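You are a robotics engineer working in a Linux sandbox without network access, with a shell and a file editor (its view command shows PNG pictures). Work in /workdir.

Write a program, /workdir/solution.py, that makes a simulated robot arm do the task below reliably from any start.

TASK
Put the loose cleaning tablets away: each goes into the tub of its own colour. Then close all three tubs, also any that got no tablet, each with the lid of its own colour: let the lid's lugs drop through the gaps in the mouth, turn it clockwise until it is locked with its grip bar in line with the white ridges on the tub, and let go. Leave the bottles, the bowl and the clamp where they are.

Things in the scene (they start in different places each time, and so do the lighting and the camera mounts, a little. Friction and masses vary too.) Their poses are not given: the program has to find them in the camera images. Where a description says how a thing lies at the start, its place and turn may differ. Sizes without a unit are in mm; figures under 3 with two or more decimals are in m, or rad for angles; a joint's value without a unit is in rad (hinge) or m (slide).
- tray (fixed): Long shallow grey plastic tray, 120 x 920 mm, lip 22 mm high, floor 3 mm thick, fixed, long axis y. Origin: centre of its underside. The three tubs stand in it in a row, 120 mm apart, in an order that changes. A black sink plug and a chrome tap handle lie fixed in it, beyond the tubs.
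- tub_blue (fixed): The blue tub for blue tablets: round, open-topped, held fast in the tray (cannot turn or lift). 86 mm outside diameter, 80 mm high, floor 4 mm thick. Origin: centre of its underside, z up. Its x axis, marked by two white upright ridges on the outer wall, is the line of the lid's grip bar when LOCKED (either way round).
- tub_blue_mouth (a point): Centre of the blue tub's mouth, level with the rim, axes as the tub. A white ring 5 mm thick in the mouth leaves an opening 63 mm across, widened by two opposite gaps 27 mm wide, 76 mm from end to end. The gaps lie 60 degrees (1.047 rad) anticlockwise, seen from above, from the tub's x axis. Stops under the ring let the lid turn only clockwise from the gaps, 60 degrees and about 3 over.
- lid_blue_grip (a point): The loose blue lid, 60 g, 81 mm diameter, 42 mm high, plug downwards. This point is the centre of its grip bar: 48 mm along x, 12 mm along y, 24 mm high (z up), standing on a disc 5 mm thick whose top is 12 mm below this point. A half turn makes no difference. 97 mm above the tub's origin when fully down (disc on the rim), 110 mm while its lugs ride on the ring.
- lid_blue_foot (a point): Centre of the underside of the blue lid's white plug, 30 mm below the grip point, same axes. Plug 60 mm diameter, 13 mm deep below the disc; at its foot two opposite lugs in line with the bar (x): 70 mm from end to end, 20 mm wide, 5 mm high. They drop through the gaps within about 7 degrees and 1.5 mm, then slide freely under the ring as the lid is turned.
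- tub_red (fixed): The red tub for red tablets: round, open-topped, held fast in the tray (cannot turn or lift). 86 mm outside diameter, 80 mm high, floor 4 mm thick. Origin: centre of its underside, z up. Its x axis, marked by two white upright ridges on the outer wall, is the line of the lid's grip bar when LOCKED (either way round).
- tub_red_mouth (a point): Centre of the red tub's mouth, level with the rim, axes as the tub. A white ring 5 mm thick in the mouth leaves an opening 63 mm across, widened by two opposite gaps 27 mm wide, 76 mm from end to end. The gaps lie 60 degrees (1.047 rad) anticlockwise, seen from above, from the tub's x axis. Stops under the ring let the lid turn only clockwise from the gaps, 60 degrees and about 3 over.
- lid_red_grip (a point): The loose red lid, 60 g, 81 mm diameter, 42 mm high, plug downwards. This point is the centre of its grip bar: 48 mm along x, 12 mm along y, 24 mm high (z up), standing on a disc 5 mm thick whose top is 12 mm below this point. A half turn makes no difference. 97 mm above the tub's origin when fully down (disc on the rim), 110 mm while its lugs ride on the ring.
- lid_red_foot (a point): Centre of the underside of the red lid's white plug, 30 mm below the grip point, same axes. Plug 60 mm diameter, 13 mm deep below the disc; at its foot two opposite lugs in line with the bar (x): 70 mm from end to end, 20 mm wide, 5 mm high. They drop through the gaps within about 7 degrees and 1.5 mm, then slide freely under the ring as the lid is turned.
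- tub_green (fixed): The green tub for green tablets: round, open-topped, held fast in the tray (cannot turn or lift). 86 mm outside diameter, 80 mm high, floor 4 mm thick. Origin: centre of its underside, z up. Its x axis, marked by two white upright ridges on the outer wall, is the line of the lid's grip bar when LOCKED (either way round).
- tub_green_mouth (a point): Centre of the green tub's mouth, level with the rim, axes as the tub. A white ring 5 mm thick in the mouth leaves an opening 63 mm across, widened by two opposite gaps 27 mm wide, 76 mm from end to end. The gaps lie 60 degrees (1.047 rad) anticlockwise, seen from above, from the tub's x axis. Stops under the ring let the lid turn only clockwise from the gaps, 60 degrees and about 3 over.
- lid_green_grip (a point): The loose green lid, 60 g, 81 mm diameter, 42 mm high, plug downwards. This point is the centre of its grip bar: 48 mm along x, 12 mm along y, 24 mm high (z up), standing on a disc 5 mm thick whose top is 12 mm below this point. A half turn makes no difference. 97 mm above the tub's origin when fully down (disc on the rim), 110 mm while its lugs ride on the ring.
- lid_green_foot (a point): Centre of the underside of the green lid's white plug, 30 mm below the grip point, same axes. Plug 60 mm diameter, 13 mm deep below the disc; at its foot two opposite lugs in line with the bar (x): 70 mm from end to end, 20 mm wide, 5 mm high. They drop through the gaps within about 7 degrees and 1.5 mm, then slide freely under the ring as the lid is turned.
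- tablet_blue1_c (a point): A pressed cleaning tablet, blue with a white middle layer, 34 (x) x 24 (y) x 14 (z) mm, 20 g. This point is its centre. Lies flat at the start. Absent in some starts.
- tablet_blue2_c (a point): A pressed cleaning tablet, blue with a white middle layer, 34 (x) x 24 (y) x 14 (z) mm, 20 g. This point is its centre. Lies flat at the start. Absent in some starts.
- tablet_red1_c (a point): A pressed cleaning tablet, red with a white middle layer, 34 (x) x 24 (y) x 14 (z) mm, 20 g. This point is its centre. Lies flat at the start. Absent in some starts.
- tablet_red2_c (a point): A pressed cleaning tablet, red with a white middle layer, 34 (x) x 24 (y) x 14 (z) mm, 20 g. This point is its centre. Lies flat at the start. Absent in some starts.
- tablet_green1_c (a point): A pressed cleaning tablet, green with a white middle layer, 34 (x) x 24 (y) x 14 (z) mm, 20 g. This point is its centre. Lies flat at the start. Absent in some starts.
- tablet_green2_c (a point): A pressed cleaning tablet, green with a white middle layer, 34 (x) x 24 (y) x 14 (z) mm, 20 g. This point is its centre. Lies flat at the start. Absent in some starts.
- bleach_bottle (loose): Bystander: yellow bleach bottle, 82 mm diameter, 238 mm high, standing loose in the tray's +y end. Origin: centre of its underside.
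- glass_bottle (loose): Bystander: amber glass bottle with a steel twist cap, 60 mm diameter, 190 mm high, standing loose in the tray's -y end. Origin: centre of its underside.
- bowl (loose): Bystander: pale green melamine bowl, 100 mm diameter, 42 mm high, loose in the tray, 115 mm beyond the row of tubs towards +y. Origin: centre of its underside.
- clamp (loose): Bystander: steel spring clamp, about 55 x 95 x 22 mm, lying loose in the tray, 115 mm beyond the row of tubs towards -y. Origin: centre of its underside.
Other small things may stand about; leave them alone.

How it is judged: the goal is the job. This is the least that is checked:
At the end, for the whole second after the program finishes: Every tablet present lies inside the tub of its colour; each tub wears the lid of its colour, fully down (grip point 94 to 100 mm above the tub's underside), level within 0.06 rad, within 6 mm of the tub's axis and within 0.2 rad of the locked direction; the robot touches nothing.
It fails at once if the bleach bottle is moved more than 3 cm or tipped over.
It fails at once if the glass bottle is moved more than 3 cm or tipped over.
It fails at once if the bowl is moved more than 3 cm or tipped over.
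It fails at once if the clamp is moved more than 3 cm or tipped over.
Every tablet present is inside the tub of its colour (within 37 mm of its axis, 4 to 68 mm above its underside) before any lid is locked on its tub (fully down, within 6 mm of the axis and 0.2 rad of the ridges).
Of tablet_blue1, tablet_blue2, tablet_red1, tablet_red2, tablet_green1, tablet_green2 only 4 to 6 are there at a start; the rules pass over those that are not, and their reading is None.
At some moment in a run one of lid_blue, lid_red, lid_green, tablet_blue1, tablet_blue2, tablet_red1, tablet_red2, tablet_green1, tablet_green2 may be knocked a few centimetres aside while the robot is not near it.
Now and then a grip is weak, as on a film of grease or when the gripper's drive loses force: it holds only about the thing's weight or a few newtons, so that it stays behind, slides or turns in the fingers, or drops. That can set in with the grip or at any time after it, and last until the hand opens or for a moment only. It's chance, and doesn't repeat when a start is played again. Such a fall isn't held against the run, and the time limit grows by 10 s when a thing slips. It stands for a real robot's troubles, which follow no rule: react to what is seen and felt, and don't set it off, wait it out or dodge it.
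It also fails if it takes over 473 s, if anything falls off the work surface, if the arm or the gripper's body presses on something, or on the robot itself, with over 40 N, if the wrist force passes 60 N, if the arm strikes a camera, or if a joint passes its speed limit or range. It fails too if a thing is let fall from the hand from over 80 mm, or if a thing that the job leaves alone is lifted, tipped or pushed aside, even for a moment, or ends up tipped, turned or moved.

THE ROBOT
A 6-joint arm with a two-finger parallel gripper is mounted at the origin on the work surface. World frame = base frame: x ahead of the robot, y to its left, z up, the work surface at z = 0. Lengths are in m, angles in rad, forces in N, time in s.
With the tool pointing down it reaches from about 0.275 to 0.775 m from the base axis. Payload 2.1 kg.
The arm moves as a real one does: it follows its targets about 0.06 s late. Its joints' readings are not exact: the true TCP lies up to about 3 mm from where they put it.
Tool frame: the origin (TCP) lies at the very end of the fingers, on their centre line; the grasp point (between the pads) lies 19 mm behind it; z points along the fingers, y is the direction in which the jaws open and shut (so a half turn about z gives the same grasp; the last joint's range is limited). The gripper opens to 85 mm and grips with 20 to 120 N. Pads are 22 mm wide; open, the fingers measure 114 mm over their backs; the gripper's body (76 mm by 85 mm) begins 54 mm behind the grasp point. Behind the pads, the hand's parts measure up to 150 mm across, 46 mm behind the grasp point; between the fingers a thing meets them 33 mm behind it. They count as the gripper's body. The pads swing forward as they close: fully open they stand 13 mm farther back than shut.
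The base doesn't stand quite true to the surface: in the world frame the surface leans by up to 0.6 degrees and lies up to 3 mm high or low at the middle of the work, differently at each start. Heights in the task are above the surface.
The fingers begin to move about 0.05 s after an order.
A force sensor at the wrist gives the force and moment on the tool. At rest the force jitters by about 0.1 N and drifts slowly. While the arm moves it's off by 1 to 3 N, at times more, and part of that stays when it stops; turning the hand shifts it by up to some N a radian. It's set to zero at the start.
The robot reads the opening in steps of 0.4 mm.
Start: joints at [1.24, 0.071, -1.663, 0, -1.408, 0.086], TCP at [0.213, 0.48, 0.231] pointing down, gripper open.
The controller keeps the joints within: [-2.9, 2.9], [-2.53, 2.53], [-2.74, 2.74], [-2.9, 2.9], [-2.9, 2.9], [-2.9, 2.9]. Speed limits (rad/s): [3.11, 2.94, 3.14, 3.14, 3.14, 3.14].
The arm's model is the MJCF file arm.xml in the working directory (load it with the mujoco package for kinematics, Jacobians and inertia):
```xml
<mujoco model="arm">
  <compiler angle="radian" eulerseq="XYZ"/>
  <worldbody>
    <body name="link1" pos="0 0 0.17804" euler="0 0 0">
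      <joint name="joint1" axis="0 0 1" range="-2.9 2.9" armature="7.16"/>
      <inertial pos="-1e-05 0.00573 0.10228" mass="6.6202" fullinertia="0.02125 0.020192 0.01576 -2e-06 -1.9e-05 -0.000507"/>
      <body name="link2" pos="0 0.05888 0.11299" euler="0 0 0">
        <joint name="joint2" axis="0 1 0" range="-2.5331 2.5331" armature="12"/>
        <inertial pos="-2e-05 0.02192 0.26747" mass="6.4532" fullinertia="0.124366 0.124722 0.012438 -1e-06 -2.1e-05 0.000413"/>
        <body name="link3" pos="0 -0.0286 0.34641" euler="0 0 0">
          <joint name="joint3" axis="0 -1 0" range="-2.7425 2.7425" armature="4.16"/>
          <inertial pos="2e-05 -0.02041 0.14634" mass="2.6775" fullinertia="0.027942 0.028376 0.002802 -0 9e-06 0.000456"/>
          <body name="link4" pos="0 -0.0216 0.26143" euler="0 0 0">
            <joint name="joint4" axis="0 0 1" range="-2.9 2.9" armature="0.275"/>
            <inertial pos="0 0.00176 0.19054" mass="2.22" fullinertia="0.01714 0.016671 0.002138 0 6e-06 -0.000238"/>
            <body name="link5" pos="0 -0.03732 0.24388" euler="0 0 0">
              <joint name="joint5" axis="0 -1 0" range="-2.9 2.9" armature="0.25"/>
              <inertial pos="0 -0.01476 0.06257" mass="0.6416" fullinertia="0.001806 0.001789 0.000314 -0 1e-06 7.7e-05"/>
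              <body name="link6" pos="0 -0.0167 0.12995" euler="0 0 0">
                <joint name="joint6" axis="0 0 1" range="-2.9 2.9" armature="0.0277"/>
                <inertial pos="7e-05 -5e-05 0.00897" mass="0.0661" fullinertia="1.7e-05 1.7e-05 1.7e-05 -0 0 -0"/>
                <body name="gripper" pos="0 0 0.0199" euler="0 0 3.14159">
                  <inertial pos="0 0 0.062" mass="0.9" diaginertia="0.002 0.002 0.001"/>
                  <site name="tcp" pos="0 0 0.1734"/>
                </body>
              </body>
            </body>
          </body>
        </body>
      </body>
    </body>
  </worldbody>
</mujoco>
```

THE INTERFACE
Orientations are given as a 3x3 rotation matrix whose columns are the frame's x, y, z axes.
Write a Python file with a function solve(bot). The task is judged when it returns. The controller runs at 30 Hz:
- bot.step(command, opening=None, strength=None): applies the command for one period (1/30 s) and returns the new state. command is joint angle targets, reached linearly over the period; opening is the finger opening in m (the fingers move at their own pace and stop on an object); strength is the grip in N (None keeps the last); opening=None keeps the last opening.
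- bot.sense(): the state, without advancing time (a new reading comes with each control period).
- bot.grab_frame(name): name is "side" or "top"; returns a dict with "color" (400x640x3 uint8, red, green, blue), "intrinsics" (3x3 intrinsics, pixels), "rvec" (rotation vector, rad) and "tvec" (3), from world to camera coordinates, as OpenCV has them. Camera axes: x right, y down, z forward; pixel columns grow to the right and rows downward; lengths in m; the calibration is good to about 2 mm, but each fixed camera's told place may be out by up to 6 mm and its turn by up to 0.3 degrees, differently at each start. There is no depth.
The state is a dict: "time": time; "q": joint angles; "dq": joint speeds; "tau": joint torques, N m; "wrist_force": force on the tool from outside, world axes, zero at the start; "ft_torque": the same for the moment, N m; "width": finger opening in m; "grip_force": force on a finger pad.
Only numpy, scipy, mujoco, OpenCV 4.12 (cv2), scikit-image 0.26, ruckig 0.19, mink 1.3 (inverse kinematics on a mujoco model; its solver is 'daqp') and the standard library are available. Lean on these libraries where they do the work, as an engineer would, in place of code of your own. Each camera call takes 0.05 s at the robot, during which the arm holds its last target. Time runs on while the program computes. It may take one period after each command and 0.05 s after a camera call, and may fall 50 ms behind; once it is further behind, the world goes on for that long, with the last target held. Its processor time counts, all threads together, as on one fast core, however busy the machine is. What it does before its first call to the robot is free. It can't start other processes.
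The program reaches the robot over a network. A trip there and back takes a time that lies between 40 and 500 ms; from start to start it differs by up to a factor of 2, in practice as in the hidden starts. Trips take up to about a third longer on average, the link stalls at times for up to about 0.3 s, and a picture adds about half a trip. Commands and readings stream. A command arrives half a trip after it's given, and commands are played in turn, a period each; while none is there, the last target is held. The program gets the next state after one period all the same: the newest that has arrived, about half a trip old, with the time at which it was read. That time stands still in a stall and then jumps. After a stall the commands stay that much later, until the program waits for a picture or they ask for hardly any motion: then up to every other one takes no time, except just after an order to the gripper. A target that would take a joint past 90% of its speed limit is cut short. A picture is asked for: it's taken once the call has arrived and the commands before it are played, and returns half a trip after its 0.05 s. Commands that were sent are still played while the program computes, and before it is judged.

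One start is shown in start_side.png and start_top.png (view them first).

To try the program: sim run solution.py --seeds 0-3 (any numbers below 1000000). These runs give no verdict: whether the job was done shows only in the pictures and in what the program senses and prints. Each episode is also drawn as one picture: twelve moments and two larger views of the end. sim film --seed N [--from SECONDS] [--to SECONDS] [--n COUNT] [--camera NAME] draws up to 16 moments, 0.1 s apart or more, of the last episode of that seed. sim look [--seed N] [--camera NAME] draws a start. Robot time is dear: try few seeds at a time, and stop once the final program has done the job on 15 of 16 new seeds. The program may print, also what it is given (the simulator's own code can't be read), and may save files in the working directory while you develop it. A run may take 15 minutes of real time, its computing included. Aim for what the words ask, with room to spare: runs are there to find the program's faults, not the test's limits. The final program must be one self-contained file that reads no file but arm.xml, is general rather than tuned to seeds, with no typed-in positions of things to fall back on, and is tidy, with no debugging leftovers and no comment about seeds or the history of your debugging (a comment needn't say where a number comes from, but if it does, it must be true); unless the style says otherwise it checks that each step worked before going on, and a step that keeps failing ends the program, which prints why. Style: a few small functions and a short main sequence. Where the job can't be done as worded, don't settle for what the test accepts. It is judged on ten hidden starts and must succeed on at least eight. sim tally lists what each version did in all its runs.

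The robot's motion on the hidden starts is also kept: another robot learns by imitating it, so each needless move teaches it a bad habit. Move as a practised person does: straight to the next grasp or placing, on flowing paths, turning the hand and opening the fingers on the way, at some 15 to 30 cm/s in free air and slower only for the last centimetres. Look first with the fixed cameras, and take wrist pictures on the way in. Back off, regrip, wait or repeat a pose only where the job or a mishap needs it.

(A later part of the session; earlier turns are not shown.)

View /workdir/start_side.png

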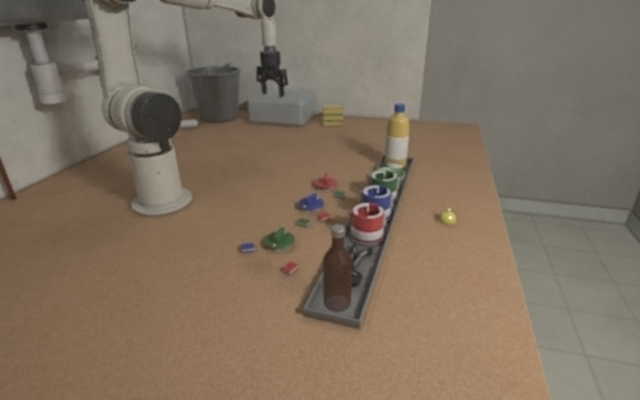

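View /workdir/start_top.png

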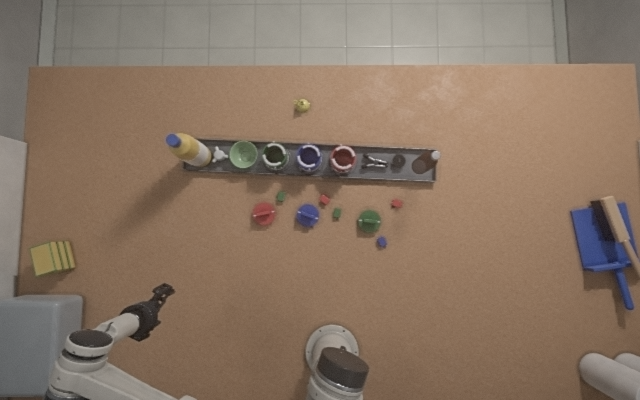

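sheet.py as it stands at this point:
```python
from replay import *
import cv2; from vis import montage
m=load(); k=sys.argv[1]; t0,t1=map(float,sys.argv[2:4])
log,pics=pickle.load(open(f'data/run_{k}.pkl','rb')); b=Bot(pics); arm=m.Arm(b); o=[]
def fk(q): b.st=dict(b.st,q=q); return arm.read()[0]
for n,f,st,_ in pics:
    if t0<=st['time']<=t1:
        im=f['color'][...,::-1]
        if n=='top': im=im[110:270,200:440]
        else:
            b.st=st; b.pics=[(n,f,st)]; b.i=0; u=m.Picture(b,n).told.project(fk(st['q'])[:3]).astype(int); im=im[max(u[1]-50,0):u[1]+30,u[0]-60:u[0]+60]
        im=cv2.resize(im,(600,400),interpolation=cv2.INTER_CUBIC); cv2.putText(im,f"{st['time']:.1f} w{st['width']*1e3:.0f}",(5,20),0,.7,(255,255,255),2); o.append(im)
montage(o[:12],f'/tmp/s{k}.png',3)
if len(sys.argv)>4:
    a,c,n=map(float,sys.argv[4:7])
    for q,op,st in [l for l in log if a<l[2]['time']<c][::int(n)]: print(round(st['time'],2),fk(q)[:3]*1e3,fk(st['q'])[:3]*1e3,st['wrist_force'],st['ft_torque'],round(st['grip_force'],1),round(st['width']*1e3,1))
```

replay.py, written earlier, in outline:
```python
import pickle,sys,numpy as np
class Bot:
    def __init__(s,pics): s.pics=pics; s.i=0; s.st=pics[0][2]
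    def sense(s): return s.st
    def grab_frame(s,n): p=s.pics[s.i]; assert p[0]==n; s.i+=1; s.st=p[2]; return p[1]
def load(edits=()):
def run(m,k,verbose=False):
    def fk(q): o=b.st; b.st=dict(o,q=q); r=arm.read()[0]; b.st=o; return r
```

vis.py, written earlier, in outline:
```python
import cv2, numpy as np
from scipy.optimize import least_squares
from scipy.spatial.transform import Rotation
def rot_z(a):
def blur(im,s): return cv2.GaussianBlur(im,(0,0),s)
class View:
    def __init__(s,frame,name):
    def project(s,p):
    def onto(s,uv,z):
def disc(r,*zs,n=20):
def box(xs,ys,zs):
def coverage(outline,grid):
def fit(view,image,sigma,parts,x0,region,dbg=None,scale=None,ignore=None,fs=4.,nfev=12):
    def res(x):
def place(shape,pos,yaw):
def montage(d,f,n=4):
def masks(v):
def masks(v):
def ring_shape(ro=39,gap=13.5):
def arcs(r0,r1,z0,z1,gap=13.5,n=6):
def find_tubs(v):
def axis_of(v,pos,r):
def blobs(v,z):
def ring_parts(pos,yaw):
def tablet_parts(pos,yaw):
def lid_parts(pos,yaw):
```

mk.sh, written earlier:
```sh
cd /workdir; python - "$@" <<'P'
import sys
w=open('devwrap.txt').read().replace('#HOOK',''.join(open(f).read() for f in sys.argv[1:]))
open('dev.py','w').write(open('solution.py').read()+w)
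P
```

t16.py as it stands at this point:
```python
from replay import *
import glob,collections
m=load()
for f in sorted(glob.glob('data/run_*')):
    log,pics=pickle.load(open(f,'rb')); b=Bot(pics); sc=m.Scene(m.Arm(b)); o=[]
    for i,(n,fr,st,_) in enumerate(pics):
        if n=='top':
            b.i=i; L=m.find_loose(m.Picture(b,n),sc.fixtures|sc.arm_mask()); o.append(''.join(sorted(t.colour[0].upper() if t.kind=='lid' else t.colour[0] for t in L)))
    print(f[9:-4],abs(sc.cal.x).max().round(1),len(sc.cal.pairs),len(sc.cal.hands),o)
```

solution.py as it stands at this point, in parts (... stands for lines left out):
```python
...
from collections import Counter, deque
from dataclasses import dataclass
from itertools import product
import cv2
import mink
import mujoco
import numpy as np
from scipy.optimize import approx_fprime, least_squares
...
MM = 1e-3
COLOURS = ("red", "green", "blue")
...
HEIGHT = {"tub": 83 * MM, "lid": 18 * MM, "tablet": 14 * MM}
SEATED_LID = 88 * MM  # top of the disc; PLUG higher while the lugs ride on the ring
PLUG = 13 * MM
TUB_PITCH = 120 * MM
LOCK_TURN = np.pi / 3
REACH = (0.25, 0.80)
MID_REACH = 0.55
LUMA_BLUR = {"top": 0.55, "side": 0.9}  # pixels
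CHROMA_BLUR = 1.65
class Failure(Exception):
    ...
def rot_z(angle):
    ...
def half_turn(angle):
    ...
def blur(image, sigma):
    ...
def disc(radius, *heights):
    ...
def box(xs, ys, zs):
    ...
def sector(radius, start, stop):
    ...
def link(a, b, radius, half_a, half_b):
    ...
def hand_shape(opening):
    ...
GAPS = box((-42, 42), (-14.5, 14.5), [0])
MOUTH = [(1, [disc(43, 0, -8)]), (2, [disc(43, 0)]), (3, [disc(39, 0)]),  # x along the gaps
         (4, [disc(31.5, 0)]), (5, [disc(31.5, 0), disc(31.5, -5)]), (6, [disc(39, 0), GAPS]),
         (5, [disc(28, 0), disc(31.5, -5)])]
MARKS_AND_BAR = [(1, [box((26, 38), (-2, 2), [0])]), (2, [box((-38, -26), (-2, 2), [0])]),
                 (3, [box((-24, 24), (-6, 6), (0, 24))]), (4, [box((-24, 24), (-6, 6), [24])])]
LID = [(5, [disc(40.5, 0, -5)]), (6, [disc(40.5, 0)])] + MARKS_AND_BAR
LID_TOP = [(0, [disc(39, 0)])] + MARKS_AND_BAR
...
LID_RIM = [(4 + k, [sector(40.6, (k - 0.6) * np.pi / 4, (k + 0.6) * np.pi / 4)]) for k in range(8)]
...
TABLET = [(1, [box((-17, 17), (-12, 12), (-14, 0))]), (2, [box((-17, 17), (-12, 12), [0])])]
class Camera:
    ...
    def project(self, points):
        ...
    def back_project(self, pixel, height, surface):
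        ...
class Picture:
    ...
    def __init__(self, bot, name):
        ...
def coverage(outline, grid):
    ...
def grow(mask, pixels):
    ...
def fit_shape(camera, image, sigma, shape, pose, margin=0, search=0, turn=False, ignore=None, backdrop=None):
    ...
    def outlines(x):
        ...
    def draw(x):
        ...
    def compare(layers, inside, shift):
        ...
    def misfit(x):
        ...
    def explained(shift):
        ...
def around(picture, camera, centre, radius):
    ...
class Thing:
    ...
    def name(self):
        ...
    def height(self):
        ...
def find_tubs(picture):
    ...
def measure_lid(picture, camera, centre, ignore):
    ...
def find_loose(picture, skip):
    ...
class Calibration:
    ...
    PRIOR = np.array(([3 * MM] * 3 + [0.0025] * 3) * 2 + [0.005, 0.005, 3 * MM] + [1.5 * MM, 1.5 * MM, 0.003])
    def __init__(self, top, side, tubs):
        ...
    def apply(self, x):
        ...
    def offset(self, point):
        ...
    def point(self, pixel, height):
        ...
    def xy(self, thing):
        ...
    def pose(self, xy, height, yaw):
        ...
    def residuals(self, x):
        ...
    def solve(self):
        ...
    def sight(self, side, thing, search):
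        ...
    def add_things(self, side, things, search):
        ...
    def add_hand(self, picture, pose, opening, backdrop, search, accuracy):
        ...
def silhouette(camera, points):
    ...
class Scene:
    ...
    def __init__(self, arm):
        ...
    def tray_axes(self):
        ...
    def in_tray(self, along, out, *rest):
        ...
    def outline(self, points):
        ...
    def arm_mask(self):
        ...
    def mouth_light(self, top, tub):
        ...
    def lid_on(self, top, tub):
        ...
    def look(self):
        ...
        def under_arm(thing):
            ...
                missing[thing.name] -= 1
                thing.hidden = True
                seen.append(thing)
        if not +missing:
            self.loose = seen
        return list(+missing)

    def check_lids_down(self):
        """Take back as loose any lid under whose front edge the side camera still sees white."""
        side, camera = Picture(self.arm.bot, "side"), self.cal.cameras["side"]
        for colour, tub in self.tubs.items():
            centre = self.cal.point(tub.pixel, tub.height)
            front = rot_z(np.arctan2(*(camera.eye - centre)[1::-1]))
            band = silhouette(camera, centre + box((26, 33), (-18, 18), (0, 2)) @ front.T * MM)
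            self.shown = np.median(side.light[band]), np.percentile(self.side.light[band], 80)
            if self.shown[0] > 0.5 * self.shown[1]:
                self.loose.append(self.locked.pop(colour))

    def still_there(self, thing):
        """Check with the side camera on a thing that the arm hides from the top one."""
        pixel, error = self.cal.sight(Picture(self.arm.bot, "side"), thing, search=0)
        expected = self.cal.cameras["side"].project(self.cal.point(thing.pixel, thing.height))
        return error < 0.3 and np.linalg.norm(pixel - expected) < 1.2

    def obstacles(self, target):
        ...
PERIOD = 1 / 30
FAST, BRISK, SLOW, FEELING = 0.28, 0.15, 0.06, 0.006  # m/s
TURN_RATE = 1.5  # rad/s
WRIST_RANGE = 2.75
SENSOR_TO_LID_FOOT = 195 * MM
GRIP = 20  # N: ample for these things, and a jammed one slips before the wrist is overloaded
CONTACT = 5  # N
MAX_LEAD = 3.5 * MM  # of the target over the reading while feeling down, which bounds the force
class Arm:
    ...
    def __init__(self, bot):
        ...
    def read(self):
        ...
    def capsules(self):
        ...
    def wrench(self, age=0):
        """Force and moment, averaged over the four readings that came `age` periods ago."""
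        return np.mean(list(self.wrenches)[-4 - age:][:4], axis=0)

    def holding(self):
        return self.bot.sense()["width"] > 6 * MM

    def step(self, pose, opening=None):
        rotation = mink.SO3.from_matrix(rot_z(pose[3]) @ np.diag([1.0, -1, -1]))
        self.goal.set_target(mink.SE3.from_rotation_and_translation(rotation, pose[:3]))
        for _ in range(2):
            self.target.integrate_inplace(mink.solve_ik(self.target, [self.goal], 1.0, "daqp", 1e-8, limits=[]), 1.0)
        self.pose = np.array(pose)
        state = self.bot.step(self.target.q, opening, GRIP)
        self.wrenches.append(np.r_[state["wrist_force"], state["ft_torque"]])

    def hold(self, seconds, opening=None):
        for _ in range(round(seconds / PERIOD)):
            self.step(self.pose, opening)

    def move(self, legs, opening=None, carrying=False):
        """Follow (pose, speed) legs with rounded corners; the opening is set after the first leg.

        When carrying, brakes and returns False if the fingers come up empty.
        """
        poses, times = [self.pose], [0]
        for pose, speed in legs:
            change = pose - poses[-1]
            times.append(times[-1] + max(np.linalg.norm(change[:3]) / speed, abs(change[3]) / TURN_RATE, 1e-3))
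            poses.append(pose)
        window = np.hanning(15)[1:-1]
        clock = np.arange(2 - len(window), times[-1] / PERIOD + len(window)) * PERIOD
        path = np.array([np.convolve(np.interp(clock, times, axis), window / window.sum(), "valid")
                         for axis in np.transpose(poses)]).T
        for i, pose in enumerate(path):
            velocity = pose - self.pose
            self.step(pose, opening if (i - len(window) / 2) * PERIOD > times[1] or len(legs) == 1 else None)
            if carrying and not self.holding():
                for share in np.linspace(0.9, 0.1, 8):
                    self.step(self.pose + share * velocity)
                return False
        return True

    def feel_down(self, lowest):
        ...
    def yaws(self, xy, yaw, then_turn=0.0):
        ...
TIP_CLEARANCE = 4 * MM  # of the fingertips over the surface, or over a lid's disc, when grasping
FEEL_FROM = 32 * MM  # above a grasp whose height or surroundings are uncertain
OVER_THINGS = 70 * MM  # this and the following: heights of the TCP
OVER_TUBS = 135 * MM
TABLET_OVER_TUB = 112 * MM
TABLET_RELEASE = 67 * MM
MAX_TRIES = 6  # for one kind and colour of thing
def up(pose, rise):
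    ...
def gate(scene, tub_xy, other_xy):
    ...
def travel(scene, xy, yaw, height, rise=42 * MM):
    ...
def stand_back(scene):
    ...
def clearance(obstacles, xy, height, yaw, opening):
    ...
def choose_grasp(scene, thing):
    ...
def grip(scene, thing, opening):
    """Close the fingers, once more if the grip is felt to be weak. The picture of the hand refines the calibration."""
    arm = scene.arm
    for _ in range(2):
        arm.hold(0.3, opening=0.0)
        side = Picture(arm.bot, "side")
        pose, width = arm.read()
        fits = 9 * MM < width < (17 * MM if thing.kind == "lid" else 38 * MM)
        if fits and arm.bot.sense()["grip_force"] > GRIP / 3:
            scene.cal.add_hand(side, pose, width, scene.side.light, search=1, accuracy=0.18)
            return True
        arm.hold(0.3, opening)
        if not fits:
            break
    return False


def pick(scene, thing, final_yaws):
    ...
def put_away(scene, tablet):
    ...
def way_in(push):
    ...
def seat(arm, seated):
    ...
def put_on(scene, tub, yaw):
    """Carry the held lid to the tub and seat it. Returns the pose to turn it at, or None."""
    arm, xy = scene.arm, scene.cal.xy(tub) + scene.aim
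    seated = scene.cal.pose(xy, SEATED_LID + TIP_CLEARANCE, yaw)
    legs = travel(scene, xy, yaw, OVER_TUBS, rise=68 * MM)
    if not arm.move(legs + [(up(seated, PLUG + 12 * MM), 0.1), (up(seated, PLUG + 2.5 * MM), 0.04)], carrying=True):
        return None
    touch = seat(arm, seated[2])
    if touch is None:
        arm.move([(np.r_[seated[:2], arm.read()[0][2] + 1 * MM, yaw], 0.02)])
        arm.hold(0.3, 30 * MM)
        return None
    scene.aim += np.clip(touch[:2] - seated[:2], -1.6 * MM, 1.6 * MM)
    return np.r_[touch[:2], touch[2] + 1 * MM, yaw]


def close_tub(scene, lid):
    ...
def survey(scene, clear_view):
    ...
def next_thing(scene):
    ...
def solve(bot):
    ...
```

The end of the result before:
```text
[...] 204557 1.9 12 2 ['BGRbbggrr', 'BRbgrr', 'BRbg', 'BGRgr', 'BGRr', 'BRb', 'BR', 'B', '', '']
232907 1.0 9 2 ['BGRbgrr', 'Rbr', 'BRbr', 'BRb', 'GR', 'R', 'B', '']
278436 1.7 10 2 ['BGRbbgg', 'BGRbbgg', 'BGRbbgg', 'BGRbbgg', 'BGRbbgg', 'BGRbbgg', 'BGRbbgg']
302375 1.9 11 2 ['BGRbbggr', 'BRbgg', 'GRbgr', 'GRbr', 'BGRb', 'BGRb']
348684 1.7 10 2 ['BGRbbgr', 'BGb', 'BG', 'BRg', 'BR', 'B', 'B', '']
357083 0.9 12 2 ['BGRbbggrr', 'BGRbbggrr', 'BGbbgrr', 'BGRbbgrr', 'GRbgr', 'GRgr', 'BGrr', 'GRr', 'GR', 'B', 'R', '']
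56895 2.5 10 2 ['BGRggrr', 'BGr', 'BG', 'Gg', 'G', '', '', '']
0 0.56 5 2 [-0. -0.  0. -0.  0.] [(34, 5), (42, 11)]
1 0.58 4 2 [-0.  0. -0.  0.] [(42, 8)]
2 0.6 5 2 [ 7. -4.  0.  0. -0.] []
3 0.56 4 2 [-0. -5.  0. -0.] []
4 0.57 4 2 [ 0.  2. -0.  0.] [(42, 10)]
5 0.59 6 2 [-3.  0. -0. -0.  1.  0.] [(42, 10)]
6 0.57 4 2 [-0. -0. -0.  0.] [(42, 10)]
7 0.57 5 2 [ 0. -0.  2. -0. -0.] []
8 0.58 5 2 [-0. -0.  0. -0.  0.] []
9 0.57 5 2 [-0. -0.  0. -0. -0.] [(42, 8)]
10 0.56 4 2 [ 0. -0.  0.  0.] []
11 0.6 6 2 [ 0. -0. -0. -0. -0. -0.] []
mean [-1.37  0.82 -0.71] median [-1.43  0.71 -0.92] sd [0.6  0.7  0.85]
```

```bash
cd /workdir; python - <<'E'
s=open('solution.py').read()
def R(a,b):
    global s
    assert s.count(a)==1,a
    s=s.replace(a,b)
R('opening=None, carrying=False):','opening=None, carrying=False, floor=0.0):')
R('''        When carrying, brakes and returns False if the fingers come up empty.
''','''        When carrying, brakes and returns False if the fingers come up empty; once the grip has been
        felt to weaken the load may hang low, so the hand comes down no farther than z = `floor`.
''')
R('''        for i, pose in enumerate(path):
''','''        weakened = False
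        for i, pose in enumerate(path):
            weakened |= carrying and not self.firm()
            if weakened and pose[2] < floor <= self.pose[2]:
                pose[2] = floor
''')
R('''    def step(self, pose''','''    def firm(self):
        return self.bot.sense()["grip_force"] > GRIP / 2

    def step(self, pose''')
R('arm.bot.sense()["grip_force"] > GRIP / 3','arm.firm()')
R('''    if not arm.move(legs + [(up(seated, PLUG + 12 * MM), 0.1), (up(seated, PLUG + 2.5 * MM), 0.04)], carrying=True):
''','''    legs += [(up(seated, PLUG + 12 * MM), 0.1), (up(seated, PLUG + 2.5 * MM), 0.04)]
    if not arm.move(legs, carrying=True, floor=seated[2] + PLUG + 16 * MM):
''')
open('solution.py','w').write(s)
w=open('devwrap.txt').read()
w=w.replace('#HOOK','''_cd=Scene.check_lids_down
def _c(s):
    _cd(s); print('    lids down check',[t.name for t in s.loose])
Scene.check_lids_down=_c
_firm=Arm.firm; _lw=[0]
def _f(s):
    r=_firm(s); st=s.bot.sense()
    if not r and st['width']>.006 and st['time']>_lw[0]+2: _lw[0]=st['time']; print('    WEAK',round(st['grip_force'],1))
    return r
Arm.firm=_f
#HOOK''')
open('devwrap.txt','w').write(w)
E
cat > inj1.txt <<'E'
_cg=choose_grasp; _n=[0]
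def choose_grasp(sc,t):
    g,r=_cg(sc,t)
    if t.kind=='lid' and not t.on_tub:
        _n[0]+=1
        if _n[0]<=2: print('    INJECT high grip'); g=(g[0],g[1]+.011,*g[2:])
        if _n[0]==2: print('    INJECT bad aim'); sc.aim+=[0,.003]
    return g,r
_seat=seat
def seat(arm,z):
    if _n[0]==3:
        _n[0]=4; print('    INJECT riding'); arm.move([(arm.pose-[0,0,0,1.0],.02)]); t=arm.feel_down(z); arm.move([(np.r_[arm.pose[:2],t[2]+.001,arm.pose[3]],.02)]); arm.hold(.3,.03); arm.move([(arm.pose+[0,0,0.03,1.0],.1)]); return arm.pose.copy()
    return _seat(arm,z)
E
sh mk.sh inj1.txt; sim run dev.py --seeds 25
```

```text
seed 25: ran (152.31 s, 2.35 s of it while the program computed)
  peaks (forces smoothed over 0.04 s; joint_speed as a share of its limit): {'wrist_N': 29.84, 'joint_speed': 0.46}
  printed:
       8.6 green tablet: done
      15.1 green tablet: done
      21.7 blue tablet: done
      29.7 blue tablet: done
      30.5     INJECT high grip
      39.6     seat z error 0.1 side force before [ 0.53 -0.71]
      41.1 green lid: done
      41.9     INJECT high grip
      41.9     INJECT bad aim
      47.7     way_in [-0.5  -1.52] [-9.83 -7.79 26.89 -1.27  1.83  0.  ]
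      50.2     way_in [ 0.34 -1.56] [-1.66 -2.4  10.9  -0.26  0.37  0.03]
      52.7     way_in [ 0.79 -1.39] [-1.03 -2.24  7.01 -0.33  0.26  0.01]
      56.8     way_in [-0.   1.6] [-1.02  1.38  8.71  0.03  0.2  -0.03]
      59.6     way_in [-0.13  1.59] [-3.55  1.75 13.98  0.1   0.67  0.01]
      61.4     seat z error 10.0 side force before [-0.45 -6.28]
      62.9 red lid: done
      64.2     choose_grasp blue lid room 54.2 open 32 hidden True on_tub False
      69.8     INJECT riding
      75.5 blue lid: done
      77.3     stand_back .
      78.9     lids down check ['red lid', 'blue lid']
      78.9     choose_grasp blue lid room 270.5 open 32 hidden False on_tub True
      88.4     way_in [-1.46 -0.66] [-3.21 -1.69  9.58 -0.25  0.45  0.04]
      92.6     seat z error 0.8 side force before [ 1.53 -2.45]
      94.1 blue lid: done
      95.5 red lid: moved, missed or slipped; looking again
      97.6     stand_back .
      98.4     choose_grasp red lid room 156.2 open 32 hidden False on_tub True
     107.8 red lid: done
     110.0     stand_back .
     111.5     lids down check ['red lid']
     111.5     choose_grasp red lid room 155.6 open 32 hidden False on_tub True
     120.9 red lid: done
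     123.1     stand_back .
     124.7     lids down check ['red lid']
     124.7     choose_grasp red lid room 155.9 open 32 hidden False on_tub True
     134.1 red lid: done
     136.3     stand_back .
     137.7     lids down check ['red lid']
     137.7     choose_grasp red lid room 155.7 open 32 hidden False on_tub True
     147.0 red lid: done
     149.2     stand_back .
     150.6     lids down check ['red lid']
     150.6 stopped: too many failed tries with the red lid
    log 278436
seed 25 drawn, picture: /workdir/pics/film_26_25.png
1 run
```

```bash
cd /workdir; python sheet.py 278436 0 1 33 40 9; cat > t17.py <<'E'
from replay import *
import cv2; from vis import montage
m=load(); log,pics=pickle.load(open('data/run_278436.pkl','rb')); b=Bot(pics); sc=m.Scene(m.Arm(b)); cam=sc.cal.cameras['side']; o=[]
u=cam.project(sc.cal.point(sc.cal.tub_pixels[1],.083)).astype(int)
for i,(n,f,st,_) in enumerate(pics):
    if n=='side' and (i==1 or 78<st['time']<80 or 111<st['time']<112):
        im=cv2.resize(f['color'][u[1]-35:u[1]+35,u[0]-30:u[0]+30,::-1],None,fx=10,fy=10,interpolation=cv2.INTER_CUBIC); o.append(im.copy())
        for c,t in sc.tubs.items():
            centre=sc.cal.point(t.pixel,t.height); front=m.rot_z(np.arctan2(*(cam.eye-centre)[1::-1]))
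            p=cam.project(centre+m.box((26,33),(-18,18),(0,2))@front.T*1e-3); cv2.polylines(im,[cv2.convexHull(((p-u+[30,35]+.5)*10).astype(np.int32))],1,(0,255,255))
        o.append(im)
montage(o[::2]+o[1::2],'/tmp/S.png',3)
E
python t17.py
```

View /tmp/S.png

```text
33.59 [ 418.49 -189.92   34.37] [ 418.61 -189.84   34.33] [0.41 0.59 2.13] [ 0.07 -0.1  -0.  ] 22.5 11.3
33.88 [ 418.49 -189.92   54.54] [ 418.54 -189.93   34.33] [0.19 0.65 1.99] [ 0.08 -0.08 -0.  ] 22.5 11.3
34.18 [ 424.36 -190.71   97.42] [ 417.47 -189.64   36.16] [ 0.05  0.21 -1.31] [ 0.    0.01 -0.  ] 22.2 11.3
34.48 [ 482.39 -198.53  123.48] [ 418.67 -190.05   72.25] [ 0.23  0.13 -1.56] [-0.01 -0.   -0.  ] 22.2 11.3
34.73 [ 550.86 -207.75  136.  ] [ 431.43 -192.5   106.54] [-1.26 -0.19  0.71] [-0.01  0.05 -0.  ] 22.2 11.3
35.09 [ 618.63 -216.87  135.64] [ 506.78 -202.48  132.49] [-0.84 -0.29  0.15] [-0.01 -0.   -0.  ] 22.2 11.3
35.38 [ 645.44 -220.48  119.57] [ 573.27 -211.49  138.28] [-0.72  1.16  1.02] [ 0.01 -0.    0.  ] 22.2 11.3
35.67 [ 645.46 -220.48  108.78] [ 634.72 -219.82  134.89] [ 1.45 -0.73  0.94] [-0.01 -0.11 -0.  ] 22.2 11.3
35.96 [ 645.46 -220.48  108.38] [ 645.49 -221.03  117.05] [-0.13  0.07  0.22] [ 0.   -0.01  0.  ] 22.2 11.3
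36.27 [ 645.46 -220.48  108.18] [ 645.53 -220.6   109.12] [-0.24 -0.07 -0.8 ] [ 0.01 -0.01  0.  ] 22.2 11.3
36.58 [ 645.46 -220.48  106.38] [ 645.49 -220.5   108.59] [-0.07 -0.13 -0.72] [ 0.   -0.01 -0.01] 22.2 11.3
36.86 [ 645.46 -220.48  104.58] [ 645.55 -220.51  107.75] [-0.29  0.03 -0.33] [ 0.01 -0.01 -0.01] 22.2 11.3
37.19 [ 645.46 -220.48  102.78] [ 645.47 -220.49  105.58] [ 0.34 -0.01 -0.27] [0. 0. 0.] 22.2 11.3
37.46 [ 645.46 -220.48  100.98] [ 645.48 -220.49  104.17] [-0.12  0.26 -0.51] [-0.01 -0.    0.01] 22.2 11.3
37.78 [ 645.46 -220.48   99.23] [ 645.56 -220.51  102.58] [-0.7   0.27  2.88] [ 0.09  0.16 -0.  ] 23.0 11.3
37.98 [ 645.46 -220.48   97.83] [ 645.56 -220.51  101.33] [-0.15  0.06  2.7 ] [0.05 0.08 0.  ] 24.1 11.3
38.38 [ 645.46 -220.48   96.43] [ 645.55 -220.52   99.2 ] [ 0.4  -0.34  2.78] [-0.03 -0.06 -0.01] 26.0 11.3
38.63 [ 645.46 -220.48   94.63] [ 645.55 -220.52   97.95] [ 0.44 -0.8   2.92] [-0.04 -0.11 -0.  ] 27.2 11.3
38.97 [ 645.46 -220.48   93.01] [ 645.51 -220.51   96.17] [ 0.49 -0.53  3.31] [-0.03 -0.09  0.  ] 28.9 11.3
39.27 [ 645.46 -220.48   91.21] [ 645.41 -220.48   94.26] [ 0.55 -0.55  2.82] [-0.03 -0.08  0.  ] 25.5 11.3
39.57 [ 645.46 -220.48   89.45] [ 645.45 -220.5    92.94] [-0.81  0.3   9.02] [0.1  0.26 0.  ] 26.4 11.6
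39.89 [ 645.46 -220.48   92.12] [ 645.65 -220.58   92.9 ] [-5.03  2.04 19.95] [ 0.48  1.13 -0.01] 28.0 11.6
```

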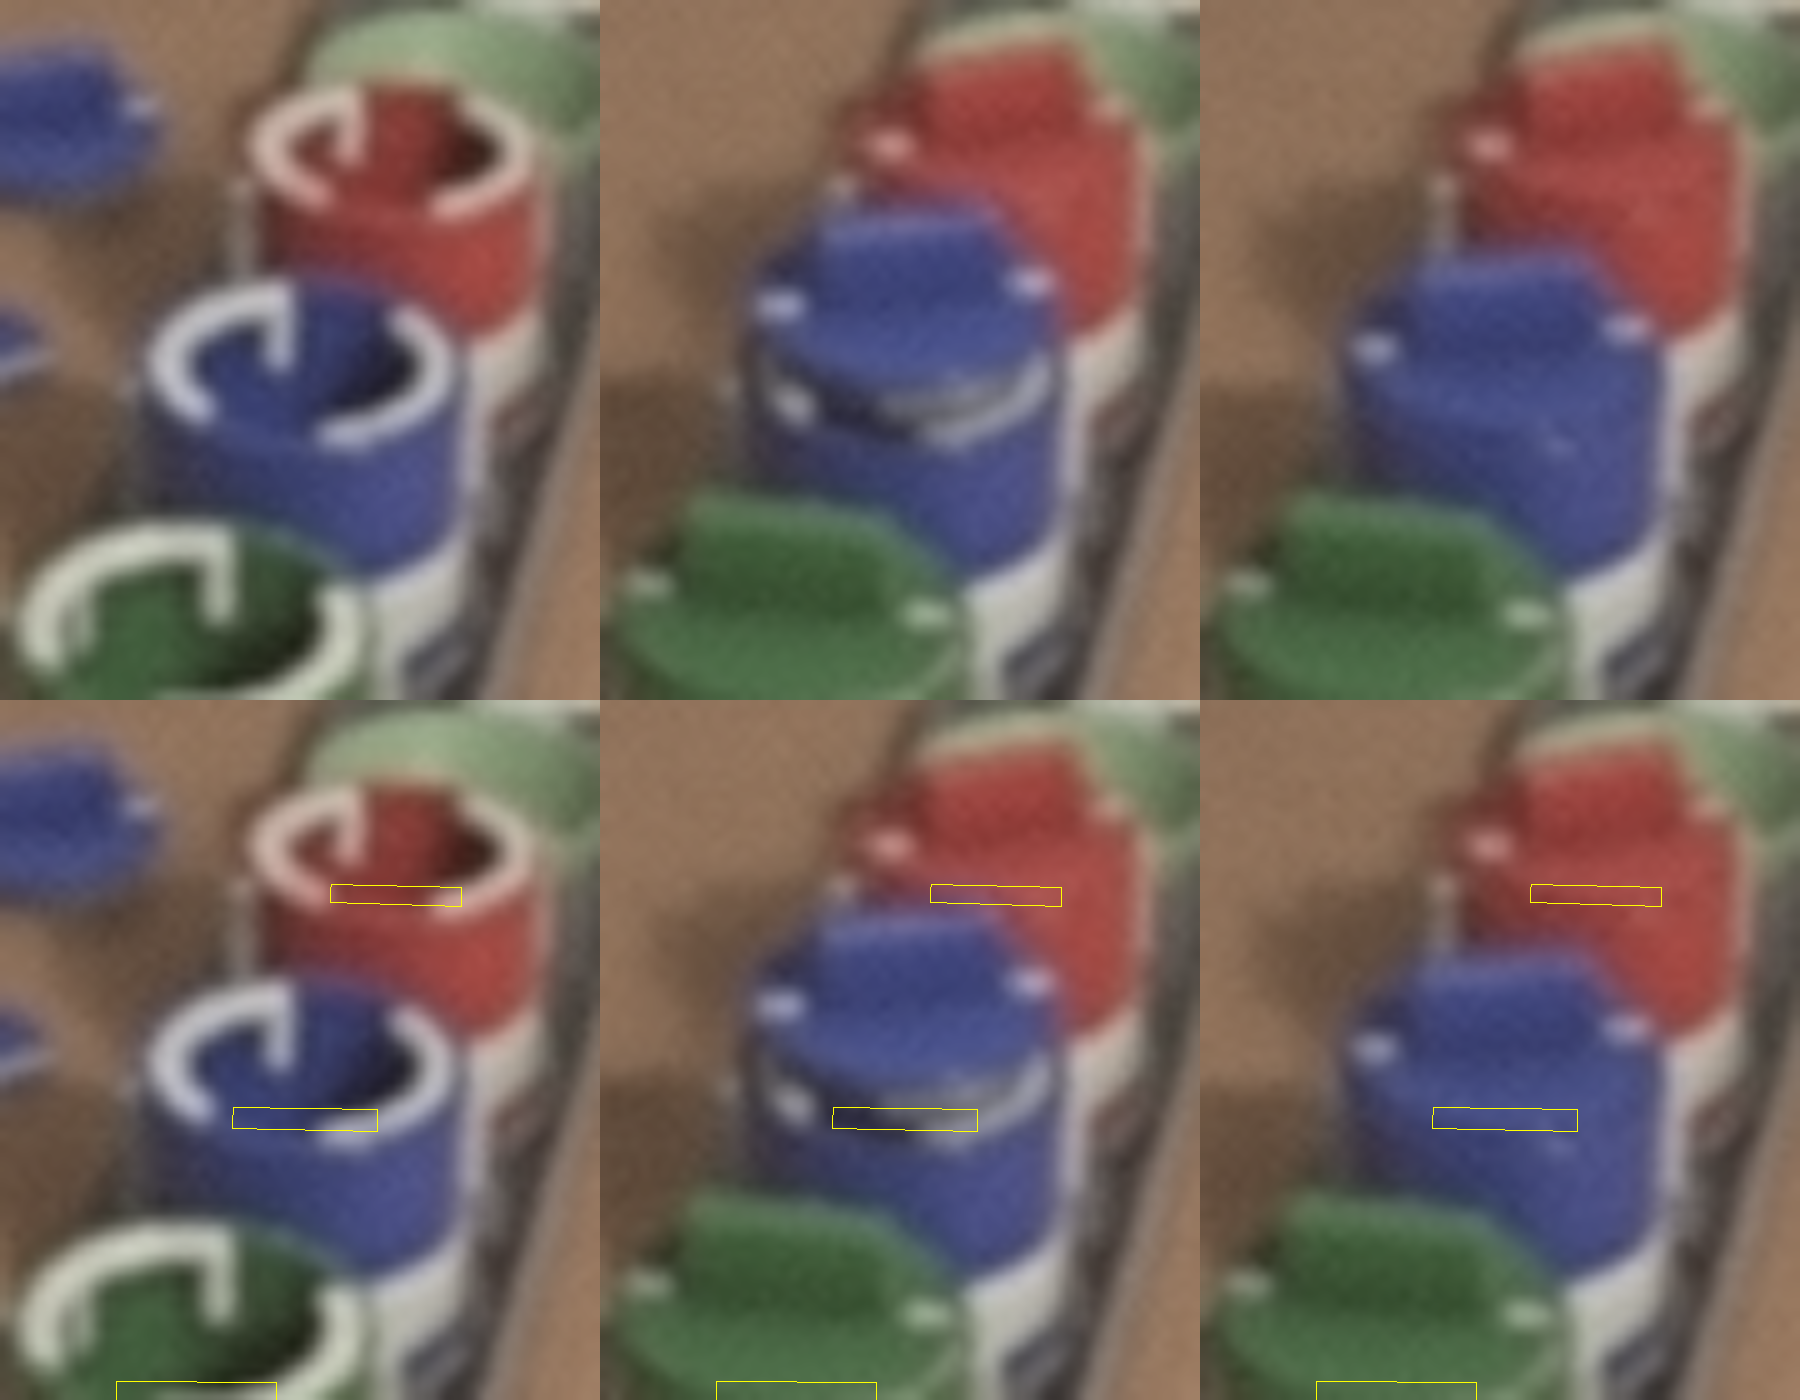

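```bash
cd /workdir; python - <<'E'
s=open('solution.py').read()
i=s.index('    def check_lids_down'); j=s.index('    def still_there')
s=s[:i]+'''    def colour_at_rim(self, side, tub):
        """The strength of colour at the front of the rim, as a share of the lid's: low if the white plug shows."""
        camera, centre = self.cal.cameras["side"], self.cal.point(tub.pixel, tub.height)
        facing = rot_z(np.arctan2(*(camera.eye - centre)[1::-1])).T * MM
        rim, lid = (np.median(side.hue.sum(2)[silhouette(camera, centre + box(xs, (-18, 18), [z]) @ facing)])
                    for xs, z in (((26, 33), 1), ((0, 12), 18)))
        return rim / lid

    def check_lids_down(self):
        """Take back as loose any lid that the side camera shows to be riding on the ring."""
        side = Picture(self.arm.bot, "side")
        self.loose = [self.locked.pop(colour) for colour, tub in self.tubs.items() if self.colour_at_rim(side, tub) < 0.55]

'''+s[j:]
open('solution.py','w').write(s)
E
cat > t18.py <<'E'
from replay import *
import glob
m=load()
for f in sorted(glob.glob('data/run_*')):
    log,pics=pickle.load(open(f,'rb')); b=Bot(pics); sc=m.Scene(m.Arm(b)); on=set(); o=[]
    for i,(n,fr,st,_) in enumerate(pics):
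        b.i=i; P=m.Picture(b,n); pose=sc.arm.read()[0]
        if n=='top' and pose[0]>.6 and .085<pose[2]<.115: on.add(min(sc.tubs,key=lambda c:np.linalg.norm(sc.cal.xy(sc.tubs[c])-pose[:2])))
        if n=='side' and on and pose[0]<.58: o.append(' '.join(f'{c[0]}{sc.colour_at_rim(P,sc.tubs[c]):.2f}' for c in on))
    print(f[9:-4],o)
E
OMP_NUM_THREADS=1 python t18.py
```

```text
1069 ['g0.83', 'b0.68 g0.85']
153921 ['r0.71']
20072 ['g0.87']
204557 ['r0.82', 'b0.83 r0.83']
232907 ['g1.16', 'g1.16 r0.97']
278436 ['g0.86', 'g0.86 r0.98', 'g0.88 r0.98', 'b0.90 g0.87 r0.98', 'b0.90 g0.86 r0.96', 'b0.90 g0.88 r0.96', 'b0.88 g0.87 r0.96']
302375 []
348684 ['r0.95', 'g0.95 r0.93']
357083 ['g1.17', 'b1.02 g1.14']
56895 ['g0.72', 'g0.69 r0.80']
```

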